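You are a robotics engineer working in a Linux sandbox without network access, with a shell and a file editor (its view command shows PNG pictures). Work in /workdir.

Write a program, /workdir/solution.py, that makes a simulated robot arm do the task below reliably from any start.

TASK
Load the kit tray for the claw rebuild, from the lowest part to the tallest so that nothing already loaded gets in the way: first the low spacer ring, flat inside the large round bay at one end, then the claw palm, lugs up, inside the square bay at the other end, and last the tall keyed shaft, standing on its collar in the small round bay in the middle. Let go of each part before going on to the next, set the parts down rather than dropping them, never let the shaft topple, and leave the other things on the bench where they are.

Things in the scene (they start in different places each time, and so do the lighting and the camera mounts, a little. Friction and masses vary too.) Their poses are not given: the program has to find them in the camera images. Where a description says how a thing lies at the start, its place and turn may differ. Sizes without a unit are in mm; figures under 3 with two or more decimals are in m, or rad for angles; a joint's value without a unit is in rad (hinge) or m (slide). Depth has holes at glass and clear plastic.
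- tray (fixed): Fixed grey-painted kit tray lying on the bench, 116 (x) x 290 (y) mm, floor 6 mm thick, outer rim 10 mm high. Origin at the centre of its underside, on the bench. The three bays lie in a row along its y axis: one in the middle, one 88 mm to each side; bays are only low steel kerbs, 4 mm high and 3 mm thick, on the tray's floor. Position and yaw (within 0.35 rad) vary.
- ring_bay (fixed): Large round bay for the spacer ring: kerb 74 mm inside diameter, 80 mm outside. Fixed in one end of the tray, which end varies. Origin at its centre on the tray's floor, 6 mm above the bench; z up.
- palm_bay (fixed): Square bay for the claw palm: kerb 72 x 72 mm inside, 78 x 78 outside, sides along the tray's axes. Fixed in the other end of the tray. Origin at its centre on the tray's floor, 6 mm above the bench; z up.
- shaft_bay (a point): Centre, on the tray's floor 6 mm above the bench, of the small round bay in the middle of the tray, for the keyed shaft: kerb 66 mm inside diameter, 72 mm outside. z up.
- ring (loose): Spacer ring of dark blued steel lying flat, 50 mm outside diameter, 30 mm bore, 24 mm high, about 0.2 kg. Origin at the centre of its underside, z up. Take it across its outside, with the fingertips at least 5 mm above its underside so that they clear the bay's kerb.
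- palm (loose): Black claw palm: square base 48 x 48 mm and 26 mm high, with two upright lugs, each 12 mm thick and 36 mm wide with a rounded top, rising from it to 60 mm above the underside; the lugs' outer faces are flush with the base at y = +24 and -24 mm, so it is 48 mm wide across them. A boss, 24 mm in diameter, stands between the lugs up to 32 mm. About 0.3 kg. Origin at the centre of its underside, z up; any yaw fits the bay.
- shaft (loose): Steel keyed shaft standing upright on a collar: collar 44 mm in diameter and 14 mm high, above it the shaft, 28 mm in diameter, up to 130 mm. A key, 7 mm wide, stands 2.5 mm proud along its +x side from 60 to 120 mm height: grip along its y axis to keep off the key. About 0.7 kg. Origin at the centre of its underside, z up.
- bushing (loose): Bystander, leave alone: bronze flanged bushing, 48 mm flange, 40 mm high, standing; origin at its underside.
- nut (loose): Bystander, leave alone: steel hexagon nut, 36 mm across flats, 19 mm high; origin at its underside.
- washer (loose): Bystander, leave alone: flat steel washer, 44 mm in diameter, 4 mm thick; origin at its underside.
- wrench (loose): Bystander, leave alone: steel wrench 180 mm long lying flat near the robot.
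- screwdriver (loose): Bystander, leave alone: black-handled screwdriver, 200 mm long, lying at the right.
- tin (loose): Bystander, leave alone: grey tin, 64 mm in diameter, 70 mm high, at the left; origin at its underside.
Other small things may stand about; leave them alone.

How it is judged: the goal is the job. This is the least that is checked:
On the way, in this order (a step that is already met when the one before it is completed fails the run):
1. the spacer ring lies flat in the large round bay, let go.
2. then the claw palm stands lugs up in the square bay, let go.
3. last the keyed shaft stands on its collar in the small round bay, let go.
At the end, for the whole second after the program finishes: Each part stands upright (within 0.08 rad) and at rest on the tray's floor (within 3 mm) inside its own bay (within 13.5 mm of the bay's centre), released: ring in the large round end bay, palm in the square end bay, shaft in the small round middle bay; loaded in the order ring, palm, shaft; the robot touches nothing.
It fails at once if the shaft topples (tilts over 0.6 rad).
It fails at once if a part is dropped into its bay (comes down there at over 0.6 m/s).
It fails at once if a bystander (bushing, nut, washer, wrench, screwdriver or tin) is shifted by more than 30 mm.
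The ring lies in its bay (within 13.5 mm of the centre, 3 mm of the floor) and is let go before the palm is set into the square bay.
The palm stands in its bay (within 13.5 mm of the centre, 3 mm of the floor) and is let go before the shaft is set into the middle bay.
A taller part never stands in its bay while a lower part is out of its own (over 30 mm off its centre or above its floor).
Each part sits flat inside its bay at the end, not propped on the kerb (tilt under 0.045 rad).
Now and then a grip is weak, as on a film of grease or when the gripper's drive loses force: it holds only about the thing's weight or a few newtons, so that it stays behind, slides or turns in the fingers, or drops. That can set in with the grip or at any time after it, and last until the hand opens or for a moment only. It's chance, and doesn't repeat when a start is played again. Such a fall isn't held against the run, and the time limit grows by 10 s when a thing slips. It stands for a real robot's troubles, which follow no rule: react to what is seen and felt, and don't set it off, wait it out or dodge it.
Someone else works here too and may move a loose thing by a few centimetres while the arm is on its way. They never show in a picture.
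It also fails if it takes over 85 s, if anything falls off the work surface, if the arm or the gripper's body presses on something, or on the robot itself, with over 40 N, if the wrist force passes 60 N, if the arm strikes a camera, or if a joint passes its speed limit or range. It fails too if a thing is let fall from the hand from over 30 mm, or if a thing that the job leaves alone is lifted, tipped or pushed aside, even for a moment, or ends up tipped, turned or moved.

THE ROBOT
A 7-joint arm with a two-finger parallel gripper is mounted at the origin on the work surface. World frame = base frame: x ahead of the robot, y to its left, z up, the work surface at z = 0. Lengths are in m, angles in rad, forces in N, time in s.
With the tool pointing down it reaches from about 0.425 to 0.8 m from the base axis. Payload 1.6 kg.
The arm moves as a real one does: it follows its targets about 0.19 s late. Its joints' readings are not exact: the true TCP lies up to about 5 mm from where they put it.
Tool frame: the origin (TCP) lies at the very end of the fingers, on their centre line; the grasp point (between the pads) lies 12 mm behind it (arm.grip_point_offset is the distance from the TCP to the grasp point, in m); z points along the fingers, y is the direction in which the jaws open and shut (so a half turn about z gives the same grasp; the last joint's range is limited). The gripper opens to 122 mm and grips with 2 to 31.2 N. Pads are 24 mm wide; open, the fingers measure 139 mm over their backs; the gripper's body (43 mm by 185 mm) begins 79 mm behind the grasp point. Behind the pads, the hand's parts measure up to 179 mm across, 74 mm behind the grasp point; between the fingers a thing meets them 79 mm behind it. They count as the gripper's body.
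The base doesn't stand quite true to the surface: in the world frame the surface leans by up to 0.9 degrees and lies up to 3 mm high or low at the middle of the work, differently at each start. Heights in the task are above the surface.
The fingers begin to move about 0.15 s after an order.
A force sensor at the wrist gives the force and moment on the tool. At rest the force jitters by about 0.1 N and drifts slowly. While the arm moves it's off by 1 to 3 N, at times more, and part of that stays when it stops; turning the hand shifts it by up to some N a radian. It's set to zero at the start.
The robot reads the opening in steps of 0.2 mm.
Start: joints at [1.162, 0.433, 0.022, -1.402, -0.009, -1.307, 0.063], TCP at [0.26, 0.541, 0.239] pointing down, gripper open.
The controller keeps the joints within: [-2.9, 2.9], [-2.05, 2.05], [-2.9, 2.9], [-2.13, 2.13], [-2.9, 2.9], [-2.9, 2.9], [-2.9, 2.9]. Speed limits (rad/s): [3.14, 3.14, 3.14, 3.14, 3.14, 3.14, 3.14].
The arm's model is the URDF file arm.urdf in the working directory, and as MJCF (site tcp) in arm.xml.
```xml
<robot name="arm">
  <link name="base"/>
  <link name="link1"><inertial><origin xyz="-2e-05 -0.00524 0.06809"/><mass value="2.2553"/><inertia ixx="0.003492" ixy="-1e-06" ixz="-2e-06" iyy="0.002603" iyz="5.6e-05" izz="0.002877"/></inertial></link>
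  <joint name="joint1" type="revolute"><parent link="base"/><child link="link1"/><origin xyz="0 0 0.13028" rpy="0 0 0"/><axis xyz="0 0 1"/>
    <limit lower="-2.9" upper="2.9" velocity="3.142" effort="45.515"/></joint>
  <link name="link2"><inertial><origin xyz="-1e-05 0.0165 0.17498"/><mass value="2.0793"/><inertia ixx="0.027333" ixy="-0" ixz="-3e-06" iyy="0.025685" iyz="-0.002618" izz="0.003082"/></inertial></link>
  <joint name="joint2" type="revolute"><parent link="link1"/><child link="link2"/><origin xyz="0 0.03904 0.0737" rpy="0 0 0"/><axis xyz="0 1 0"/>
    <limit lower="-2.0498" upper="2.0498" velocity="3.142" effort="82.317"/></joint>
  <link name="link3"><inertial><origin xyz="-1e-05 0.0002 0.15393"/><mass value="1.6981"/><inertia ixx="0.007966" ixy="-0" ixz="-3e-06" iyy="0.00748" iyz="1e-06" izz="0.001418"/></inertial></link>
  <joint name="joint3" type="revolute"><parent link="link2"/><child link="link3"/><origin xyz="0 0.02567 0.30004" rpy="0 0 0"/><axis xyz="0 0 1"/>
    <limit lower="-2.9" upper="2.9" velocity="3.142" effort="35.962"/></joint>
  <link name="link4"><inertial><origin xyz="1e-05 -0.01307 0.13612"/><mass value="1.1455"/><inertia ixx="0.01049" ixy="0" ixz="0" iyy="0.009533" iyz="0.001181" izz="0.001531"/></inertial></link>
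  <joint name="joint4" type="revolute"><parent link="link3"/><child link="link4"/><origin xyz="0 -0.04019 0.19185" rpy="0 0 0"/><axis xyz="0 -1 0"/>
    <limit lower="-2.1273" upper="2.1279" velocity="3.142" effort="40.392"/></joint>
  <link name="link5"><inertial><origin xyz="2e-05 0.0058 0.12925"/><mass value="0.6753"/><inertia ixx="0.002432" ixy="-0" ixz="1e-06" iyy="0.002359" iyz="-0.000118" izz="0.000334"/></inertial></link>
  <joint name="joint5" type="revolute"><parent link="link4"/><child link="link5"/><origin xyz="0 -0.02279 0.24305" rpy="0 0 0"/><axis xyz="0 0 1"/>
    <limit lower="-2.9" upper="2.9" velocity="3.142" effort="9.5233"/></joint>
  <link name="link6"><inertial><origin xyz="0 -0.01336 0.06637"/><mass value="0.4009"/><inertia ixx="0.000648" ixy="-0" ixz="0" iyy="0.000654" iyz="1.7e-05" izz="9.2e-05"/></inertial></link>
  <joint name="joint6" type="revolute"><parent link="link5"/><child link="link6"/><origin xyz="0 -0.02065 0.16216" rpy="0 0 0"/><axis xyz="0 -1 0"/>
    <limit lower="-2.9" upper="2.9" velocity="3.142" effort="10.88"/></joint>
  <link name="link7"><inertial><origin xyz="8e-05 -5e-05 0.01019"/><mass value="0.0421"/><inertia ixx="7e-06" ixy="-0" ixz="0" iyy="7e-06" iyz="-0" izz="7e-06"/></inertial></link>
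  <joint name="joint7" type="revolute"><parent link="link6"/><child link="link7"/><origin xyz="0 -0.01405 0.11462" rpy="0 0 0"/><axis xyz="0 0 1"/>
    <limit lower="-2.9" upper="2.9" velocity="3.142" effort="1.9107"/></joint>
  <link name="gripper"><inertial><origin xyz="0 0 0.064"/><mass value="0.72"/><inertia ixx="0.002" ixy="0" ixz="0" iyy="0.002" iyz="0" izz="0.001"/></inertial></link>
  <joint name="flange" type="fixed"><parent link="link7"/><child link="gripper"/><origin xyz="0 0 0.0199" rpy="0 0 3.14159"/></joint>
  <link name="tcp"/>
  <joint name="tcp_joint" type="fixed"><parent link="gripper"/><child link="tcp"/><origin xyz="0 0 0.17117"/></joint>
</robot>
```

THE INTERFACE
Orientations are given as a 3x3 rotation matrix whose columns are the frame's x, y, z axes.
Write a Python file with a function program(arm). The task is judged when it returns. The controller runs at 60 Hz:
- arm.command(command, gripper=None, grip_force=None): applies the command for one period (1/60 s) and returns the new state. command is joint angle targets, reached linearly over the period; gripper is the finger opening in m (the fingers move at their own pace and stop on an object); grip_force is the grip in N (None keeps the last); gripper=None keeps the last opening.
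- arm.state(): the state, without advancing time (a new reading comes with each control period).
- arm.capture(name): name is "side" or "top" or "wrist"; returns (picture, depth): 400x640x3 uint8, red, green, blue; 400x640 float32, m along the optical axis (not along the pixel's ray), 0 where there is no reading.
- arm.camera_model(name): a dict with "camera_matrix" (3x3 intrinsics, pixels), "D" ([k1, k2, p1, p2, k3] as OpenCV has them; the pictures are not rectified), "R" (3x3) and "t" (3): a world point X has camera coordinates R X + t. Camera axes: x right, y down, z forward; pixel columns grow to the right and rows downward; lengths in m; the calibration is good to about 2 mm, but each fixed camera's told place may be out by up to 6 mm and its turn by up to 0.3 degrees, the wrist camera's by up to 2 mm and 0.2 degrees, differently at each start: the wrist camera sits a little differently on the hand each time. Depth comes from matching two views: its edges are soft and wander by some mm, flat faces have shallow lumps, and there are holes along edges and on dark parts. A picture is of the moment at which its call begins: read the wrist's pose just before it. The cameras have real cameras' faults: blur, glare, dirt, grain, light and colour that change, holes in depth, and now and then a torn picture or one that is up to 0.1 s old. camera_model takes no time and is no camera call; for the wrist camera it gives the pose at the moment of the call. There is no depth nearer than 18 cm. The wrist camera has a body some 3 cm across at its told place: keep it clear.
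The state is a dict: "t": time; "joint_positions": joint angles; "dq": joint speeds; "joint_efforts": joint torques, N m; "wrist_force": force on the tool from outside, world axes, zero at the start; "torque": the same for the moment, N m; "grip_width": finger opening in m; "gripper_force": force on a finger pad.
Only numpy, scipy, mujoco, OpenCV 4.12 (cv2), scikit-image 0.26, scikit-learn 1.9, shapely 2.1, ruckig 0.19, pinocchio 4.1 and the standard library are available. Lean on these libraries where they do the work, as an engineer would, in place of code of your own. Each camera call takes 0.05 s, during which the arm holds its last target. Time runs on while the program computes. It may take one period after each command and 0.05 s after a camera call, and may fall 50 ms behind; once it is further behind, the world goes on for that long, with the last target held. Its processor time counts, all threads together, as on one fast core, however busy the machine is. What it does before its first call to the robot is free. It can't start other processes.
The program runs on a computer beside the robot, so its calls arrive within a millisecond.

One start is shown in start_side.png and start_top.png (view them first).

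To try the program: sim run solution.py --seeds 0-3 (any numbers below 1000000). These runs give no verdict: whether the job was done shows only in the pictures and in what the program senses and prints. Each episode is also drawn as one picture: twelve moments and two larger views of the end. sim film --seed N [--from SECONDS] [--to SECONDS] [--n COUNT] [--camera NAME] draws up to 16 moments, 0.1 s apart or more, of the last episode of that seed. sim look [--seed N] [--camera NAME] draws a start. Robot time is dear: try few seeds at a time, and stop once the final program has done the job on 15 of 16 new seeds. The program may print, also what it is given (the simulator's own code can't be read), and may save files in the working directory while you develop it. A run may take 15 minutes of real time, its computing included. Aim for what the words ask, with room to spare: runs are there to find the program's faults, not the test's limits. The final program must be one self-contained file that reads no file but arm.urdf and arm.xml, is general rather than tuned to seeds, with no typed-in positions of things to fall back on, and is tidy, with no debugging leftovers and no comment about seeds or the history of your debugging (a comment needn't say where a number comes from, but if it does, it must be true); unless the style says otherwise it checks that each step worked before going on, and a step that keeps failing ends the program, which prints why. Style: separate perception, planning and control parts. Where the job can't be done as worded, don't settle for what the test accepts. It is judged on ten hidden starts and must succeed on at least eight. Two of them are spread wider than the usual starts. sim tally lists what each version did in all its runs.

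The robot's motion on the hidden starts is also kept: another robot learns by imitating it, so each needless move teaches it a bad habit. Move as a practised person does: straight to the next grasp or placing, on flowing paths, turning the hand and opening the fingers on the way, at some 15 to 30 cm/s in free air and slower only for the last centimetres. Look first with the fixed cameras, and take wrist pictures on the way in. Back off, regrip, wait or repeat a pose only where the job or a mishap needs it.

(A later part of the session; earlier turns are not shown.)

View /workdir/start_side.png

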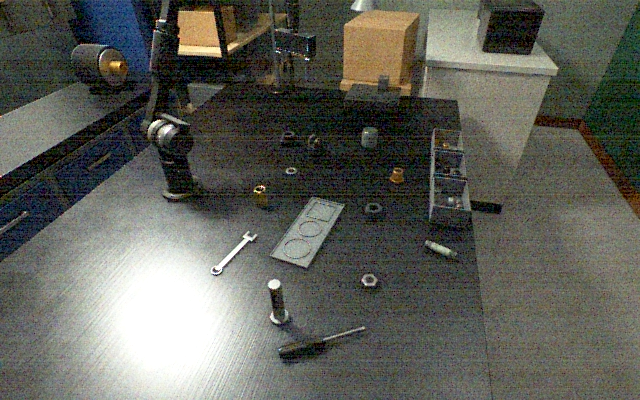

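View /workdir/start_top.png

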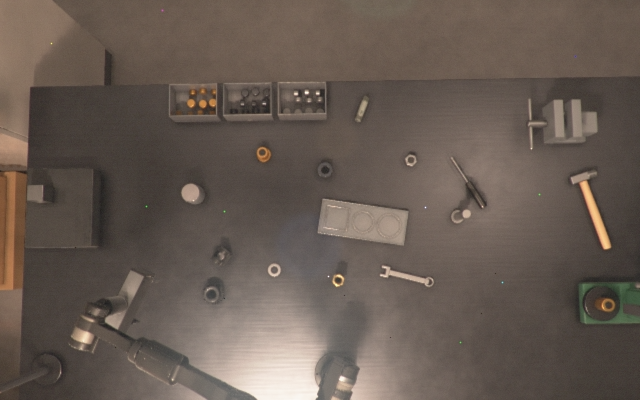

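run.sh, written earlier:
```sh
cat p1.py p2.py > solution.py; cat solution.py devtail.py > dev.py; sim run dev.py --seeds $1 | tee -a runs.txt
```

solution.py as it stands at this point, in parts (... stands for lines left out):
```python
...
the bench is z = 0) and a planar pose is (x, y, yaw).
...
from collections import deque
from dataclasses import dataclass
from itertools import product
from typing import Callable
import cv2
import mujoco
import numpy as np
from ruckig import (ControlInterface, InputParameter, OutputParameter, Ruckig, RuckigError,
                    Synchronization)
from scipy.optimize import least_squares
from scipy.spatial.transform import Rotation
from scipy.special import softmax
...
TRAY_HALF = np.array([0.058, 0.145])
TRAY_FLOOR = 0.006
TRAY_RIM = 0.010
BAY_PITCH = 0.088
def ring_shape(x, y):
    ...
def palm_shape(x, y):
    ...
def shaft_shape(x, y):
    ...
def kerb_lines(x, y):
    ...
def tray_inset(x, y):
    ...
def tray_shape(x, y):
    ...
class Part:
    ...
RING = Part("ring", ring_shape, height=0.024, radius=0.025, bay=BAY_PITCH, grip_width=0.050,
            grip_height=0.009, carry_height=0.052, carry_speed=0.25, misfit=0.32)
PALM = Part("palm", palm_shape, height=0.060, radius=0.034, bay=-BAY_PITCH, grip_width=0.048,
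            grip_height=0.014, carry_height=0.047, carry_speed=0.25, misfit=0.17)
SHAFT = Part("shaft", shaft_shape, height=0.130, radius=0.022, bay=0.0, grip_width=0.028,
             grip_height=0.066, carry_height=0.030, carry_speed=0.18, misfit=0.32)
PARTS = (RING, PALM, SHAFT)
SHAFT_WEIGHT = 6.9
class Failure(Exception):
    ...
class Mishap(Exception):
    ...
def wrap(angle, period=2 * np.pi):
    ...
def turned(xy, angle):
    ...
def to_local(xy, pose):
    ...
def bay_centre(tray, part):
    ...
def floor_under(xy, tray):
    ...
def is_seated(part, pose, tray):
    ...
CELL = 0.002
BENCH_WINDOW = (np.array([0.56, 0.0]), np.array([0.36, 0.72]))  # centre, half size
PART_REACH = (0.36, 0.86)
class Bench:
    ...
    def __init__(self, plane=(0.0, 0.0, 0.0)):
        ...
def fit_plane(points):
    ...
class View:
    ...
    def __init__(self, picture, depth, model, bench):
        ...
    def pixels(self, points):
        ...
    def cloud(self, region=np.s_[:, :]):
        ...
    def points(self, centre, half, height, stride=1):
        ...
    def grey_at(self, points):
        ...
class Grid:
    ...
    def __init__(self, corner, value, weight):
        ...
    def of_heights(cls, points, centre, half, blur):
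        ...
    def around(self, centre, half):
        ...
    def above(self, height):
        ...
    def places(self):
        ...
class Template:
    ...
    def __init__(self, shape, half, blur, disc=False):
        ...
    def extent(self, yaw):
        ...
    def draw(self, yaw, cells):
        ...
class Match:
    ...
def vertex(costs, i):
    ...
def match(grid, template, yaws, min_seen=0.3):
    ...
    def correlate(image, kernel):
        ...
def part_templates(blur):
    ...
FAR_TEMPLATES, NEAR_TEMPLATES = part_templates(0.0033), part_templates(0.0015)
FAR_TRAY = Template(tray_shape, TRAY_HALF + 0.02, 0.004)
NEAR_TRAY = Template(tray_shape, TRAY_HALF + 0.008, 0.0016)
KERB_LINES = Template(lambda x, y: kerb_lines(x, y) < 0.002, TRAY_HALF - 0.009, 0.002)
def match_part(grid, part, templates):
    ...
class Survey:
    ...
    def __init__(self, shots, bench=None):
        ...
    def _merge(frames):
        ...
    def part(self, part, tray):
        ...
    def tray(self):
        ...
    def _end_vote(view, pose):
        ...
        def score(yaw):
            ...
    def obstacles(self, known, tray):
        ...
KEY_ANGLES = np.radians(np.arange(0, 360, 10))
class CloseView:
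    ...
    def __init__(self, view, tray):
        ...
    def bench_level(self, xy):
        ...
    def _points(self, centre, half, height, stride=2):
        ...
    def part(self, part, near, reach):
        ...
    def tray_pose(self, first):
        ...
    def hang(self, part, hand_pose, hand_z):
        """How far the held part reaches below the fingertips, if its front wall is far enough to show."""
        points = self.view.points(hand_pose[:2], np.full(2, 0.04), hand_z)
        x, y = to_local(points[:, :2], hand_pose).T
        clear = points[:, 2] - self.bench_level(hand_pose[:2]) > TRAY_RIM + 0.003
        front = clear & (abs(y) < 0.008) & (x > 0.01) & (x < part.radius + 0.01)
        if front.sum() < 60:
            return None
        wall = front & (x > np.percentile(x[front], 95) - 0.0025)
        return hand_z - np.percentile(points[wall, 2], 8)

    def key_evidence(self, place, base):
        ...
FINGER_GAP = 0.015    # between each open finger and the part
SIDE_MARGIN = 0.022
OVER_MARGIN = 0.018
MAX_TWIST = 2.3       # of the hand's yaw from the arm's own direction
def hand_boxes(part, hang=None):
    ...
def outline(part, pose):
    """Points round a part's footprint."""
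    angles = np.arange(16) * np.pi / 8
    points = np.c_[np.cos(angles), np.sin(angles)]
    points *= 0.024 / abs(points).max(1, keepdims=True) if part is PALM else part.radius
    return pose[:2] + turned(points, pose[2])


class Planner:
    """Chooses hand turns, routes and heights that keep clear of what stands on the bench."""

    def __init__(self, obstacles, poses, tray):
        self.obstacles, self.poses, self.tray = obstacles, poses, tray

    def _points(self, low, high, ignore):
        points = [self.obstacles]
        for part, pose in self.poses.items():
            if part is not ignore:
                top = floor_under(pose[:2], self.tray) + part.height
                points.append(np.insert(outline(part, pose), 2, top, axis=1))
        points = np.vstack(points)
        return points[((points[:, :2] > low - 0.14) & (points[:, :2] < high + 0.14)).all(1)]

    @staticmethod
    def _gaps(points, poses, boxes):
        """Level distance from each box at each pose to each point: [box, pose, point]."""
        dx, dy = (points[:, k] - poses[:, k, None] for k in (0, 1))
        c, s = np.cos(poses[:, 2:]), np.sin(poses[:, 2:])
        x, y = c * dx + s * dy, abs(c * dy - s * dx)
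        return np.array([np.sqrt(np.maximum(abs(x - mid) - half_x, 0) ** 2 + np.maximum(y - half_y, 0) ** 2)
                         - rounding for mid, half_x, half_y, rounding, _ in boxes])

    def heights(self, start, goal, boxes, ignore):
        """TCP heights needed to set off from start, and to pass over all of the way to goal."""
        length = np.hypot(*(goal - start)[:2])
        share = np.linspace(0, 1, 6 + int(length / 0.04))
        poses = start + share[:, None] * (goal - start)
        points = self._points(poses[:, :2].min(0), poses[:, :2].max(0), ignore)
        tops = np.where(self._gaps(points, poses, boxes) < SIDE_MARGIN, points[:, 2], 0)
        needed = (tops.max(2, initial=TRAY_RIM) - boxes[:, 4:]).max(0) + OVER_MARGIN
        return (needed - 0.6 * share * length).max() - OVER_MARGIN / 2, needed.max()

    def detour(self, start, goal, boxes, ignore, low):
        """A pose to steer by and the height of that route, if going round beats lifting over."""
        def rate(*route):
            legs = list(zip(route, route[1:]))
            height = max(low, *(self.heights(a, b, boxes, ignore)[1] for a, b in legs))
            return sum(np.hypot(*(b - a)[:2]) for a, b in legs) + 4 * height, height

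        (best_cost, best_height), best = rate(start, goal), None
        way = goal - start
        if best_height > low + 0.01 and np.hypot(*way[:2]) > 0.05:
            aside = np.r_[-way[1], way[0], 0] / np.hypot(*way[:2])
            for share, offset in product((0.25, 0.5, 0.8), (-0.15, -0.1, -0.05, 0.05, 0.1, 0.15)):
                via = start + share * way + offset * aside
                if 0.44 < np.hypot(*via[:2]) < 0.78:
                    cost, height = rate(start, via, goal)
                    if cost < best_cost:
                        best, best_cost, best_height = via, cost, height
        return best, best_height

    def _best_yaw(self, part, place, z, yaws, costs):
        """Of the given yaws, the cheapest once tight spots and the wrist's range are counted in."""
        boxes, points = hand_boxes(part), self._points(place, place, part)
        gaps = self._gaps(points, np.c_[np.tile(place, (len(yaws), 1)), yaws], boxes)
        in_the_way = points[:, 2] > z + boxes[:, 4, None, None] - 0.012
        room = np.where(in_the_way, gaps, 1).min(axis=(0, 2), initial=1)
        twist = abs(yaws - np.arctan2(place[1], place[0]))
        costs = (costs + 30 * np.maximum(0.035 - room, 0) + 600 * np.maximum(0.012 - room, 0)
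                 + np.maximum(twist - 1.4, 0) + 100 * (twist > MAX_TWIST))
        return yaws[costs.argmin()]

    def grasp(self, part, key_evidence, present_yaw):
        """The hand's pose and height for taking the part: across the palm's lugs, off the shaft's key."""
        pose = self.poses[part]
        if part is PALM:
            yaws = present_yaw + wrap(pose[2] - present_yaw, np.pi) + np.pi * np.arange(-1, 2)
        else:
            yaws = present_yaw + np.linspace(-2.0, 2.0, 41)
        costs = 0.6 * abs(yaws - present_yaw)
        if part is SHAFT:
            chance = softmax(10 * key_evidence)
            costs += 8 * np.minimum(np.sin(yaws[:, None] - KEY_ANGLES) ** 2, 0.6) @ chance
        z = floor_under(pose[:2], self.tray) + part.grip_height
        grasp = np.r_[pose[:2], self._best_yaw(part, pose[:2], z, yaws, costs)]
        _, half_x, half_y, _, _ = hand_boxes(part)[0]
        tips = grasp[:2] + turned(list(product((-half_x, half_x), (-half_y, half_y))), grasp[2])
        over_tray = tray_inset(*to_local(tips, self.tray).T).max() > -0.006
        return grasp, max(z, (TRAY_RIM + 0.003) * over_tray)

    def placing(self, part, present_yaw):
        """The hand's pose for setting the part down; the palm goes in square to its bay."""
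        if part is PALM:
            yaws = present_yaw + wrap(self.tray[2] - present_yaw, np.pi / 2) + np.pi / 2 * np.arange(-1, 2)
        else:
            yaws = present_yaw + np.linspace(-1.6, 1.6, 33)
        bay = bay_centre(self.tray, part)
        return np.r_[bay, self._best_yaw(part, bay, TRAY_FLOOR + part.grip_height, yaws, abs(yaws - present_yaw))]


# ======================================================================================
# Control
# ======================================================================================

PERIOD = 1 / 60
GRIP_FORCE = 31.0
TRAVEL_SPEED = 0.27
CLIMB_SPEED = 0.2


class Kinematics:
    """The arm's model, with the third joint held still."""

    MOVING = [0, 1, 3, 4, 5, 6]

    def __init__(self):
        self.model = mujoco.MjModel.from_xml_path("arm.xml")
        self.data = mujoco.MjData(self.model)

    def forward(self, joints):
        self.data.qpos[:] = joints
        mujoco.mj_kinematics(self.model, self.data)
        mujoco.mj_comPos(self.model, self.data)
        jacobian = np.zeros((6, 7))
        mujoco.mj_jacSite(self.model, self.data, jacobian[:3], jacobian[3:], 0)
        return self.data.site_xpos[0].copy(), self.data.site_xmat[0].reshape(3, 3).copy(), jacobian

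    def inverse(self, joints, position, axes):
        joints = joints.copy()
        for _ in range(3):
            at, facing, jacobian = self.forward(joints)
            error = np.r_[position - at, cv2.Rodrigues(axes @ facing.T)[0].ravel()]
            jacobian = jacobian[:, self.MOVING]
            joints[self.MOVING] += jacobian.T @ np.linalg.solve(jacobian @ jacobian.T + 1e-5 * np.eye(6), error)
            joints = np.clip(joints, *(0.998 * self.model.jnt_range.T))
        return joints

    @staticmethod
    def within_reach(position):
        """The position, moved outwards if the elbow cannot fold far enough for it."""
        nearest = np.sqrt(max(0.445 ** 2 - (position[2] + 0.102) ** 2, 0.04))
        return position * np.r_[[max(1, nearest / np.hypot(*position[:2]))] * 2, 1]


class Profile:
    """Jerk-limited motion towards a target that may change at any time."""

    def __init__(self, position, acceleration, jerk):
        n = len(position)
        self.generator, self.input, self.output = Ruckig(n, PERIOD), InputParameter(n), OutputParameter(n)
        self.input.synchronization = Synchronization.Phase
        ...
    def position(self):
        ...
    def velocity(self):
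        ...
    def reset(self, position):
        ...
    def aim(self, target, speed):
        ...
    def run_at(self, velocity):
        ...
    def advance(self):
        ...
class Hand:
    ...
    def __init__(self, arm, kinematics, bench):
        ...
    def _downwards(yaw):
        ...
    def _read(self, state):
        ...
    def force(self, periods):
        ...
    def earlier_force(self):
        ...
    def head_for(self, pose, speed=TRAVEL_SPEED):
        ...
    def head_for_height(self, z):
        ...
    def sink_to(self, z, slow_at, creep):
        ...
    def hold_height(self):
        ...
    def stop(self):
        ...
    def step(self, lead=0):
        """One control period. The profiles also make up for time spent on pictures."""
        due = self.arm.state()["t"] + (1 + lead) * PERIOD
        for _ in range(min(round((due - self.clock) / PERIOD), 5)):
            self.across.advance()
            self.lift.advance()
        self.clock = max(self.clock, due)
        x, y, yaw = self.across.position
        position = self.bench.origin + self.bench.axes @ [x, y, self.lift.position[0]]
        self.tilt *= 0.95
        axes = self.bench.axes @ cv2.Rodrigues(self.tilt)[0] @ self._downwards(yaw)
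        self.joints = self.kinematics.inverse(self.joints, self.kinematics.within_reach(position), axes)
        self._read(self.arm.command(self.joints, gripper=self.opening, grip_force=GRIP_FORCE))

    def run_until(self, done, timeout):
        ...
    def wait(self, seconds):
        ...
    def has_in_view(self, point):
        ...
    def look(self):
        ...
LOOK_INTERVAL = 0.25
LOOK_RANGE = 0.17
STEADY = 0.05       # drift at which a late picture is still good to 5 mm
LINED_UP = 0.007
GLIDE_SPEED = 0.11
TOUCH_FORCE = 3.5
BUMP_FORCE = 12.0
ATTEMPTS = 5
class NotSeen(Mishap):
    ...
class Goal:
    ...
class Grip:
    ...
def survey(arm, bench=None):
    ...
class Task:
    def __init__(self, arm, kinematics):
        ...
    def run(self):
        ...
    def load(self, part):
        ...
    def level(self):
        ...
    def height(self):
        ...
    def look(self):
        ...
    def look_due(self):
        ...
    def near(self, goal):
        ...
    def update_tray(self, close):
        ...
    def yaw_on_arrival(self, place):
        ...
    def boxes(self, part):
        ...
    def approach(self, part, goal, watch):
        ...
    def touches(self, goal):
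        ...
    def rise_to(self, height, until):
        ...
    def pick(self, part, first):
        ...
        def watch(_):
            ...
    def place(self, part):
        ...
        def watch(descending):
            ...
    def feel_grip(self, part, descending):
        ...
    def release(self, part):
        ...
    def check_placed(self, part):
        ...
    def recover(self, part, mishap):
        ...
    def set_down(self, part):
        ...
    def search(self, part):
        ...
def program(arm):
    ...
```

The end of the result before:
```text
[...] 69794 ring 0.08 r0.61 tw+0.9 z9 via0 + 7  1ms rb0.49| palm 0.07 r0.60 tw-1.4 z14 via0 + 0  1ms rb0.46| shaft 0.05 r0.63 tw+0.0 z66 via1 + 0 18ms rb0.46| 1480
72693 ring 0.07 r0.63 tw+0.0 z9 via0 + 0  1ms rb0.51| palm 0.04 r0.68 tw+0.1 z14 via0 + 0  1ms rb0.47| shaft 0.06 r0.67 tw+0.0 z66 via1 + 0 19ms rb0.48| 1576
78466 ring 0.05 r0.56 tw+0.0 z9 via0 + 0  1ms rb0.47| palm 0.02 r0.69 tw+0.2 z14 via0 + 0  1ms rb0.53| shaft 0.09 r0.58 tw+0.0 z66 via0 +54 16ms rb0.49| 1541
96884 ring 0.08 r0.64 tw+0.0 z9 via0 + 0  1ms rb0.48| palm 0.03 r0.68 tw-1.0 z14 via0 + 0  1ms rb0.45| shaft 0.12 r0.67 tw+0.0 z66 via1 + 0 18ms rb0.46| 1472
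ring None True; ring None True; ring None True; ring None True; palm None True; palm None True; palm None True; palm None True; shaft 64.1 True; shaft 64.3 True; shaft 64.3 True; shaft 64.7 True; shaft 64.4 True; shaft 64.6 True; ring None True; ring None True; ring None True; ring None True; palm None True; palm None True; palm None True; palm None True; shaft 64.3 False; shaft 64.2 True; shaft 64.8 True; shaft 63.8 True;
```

```bash
cd /workdir; python3 - <<'E'
s=open('p2.py').read()
def rep(a,b):
    global s
    assert s.count(a)==1,(s.count(a),a)
    s=s.replace(a,b)
a=s.index('    def within_reach');b=s.index('class Profile')
s=s[:a]+'''    def within_reach(position, axes):
        """Where the elbow cannot fold far enough, lean the hand a little and then move it outwards."""
        radius = np.hypot(*position[:2])
        outwards = np.r_[position[:2] / radius, 0]
        short = max(np.sqrt(max(0.448 ** 2 - (position[2] + 0.102) ** 2, 0)) - radius, 0)
        lean = min(short / WRIST_TO_TCP, 0.07)
        return (position + (short - lean * WRIST_TO_TCP) * outwards,
                cv2.Rodrigues(lean * np.cross([0, 0, 1], outwards))[0] @ axes)


'''+s[b:]
rep("self.kinematics.within_reach(position), axes)","*self.kinematics.within_reach(position, axes))")
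rep("CLIMB_SPEED = 0.2\n","CLIMB_SPEED = 0.2\nWRIST_TO_TCP = 0.306\n")
rep("product((0.25, 0.5, 0.8), (-0.15, -0.1, -0.05, 0.05, 0.1, 0.15))","product((0.25, 0.5, 0.75, 0.95), (-0.17, -0.11, -0.05, 0.05, 0.11, 0.17))")
rep("return hand_z - np.percentile(points[wall, 2], 8)","return hand_z - np.percentile(points[wall, 2], 8) + 0.003  # depth rounds off the lower edge")
open('p2.py','w').write(s)
E
cat p1.py p2.py > solution.py; python3 - <<'E'
from solution import *
K=Kinematics();q=np.array([0,.4,.022,-2.,0,-.7,0.])
for r in (.45,.43,.42,.41,.39):
    p,R=K.within_reach(np.array([r,0,.015]),Hand._downwards(0))
    for _ in range(5): q=K.inverse(q,p,R)
    print(r,K.forward(q)[0].round(4),K.forward(q)[1][:,2].round(3),q.round(3))
E
bash run.sh 2-9 | grep -v -e drawn -e printed
```

```text
0.45 [0.45  0.    0.015] [-0. -0. -1.] [ 0.056  0.439  0.022 -2.075 -0.016 -0.628  0.089]
0.43 [ 0.43  -0.     0.015] [-0.008  0.    -1.   ] [ 0.059  0.415  0.022 -2.12  -0.014 -0.615  0.09 ]
0.42 [0.42  0.    0.015] [-0.041  0.    -0.999] [ 0.059  0.416  0.022 -2.12  -0.009 -0.647  0.087]
0.41 [ 0.411 -0.     0.015] [-0.07   0.    -0.998] [ 0.059  0.416  0.022 -2.12  -0.005 -0.675  0.083]
0.39 [0.411 0.    0.015] [-0.07   0.    -0.998] [ 0.059  0.416  0.022 -2.12  -0.005 -0.675  0.083]
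seed 2: ran (24.95 s, 0.35 s of it while the program computed)
  peaks (forces smoothed over 0.04 s; joint_speed as a share of its limit): {'wrist_N': 13.43, 'joint_speed': 0.38}; upsets: ['ring was moved 19 mm at 2.9 s']
    7.8 s: the ring is in its bay
    14.9 s: the palm is in its bay
    23.4 s: the shaft is in its bay
    TAG 42500
seed 3: ran (25.69 s, 0.28 s of it while the program computed)
  peaks (forces smoothed over 0.04 s; joint_speed as a share of its limit): {'wrist_N': 14.31, 'joint_speed': 0.31}; upsets: ['ring was moved 25 mm at 2.5 s']
    7.3 s: the ring is in its bay
    14.2 s: the palm is in its bay
    24.0 s: the shaft is in its bay
    TAG 96344
seed 4: ran (22.79 s, 0.31 s of it while the program computed)
  peaks (forces smoothed over 0.04 s; joint_speed as a share of its limit): {'wrist_N': 11.68, 'joint_speed': 0.5}
    6.6 s: the ring is in its bay
    12.6 s: the palm is in its bay
    21.1 s: the shaft is in its bay
    TAG 72693
seed 5: ran (26.68 s, 0.32 s of it while the program computed)
  peaks (forces smoothed over 0.04 s; joint_speed as a share of its limit): {'wrist_N': 14.77, 'joint_speed': 0.45}
    9.3 s: the ring is in its bay
    15.7 s: the palm is in its bay
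    25.0 s: the shaft is in its bay
    TAG 65806
seed 6: ran (25.8 s, 0.4 s of it while the program computed)
  peaks (forces smoothed over 0.04 s; joint_speed as a share of its limit): {'wrist_N': 11.0, 'joint_speed': 0.25}
    8.2 s: the ring is in its bay
    15.4 s: the palm is in its bay
    24.1 s: the shaft is in its bay
    TAG 63783
seed 7: ran (26.46 s, 0.38 s of it while the program computed)
  peaks (forces smoothed over 0.04 s; joint_speed as a share of its limit): {'wrist_N': 8.11, 'joint_speed': 0.4}
    7.3 s: the ring is in its bay
    16.1 s: the palm is in its bay
    24.8 s: the shaft is in its bay
    TAG 67518
seed 8: ran (25.16 s, 0.34 s of it while the program computed)
  peaks (forces smoothed over 0.04 s; joint_speed as a share of its limit): {'wrist_N': 16.43, 'joint_speed': 0.27}; upsets: ['ring was moved 16 mm at 1.2 s']
    7.5 s: the ring is in its bay
    15.5 s: the palm is in its bay
    23.5 s: the shaft is in its bay
    TAG 31963
seed 9: ran (24.43 s, 0.47 s of it while the program computed)
  peaks (forces smoothed over 0.04 s; joint_speed as a share of its limit): {'wrist_N': 10.32, 'joint_speed': 0.22}; upsets: ['ring was moved 22 mm at 1.7 s']
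    7.6 s: the ring is in its bay
    13.3 s: the palm is in its bay
    22.7 s: the shaft is in its bay
    TAG 04525
8 run
```

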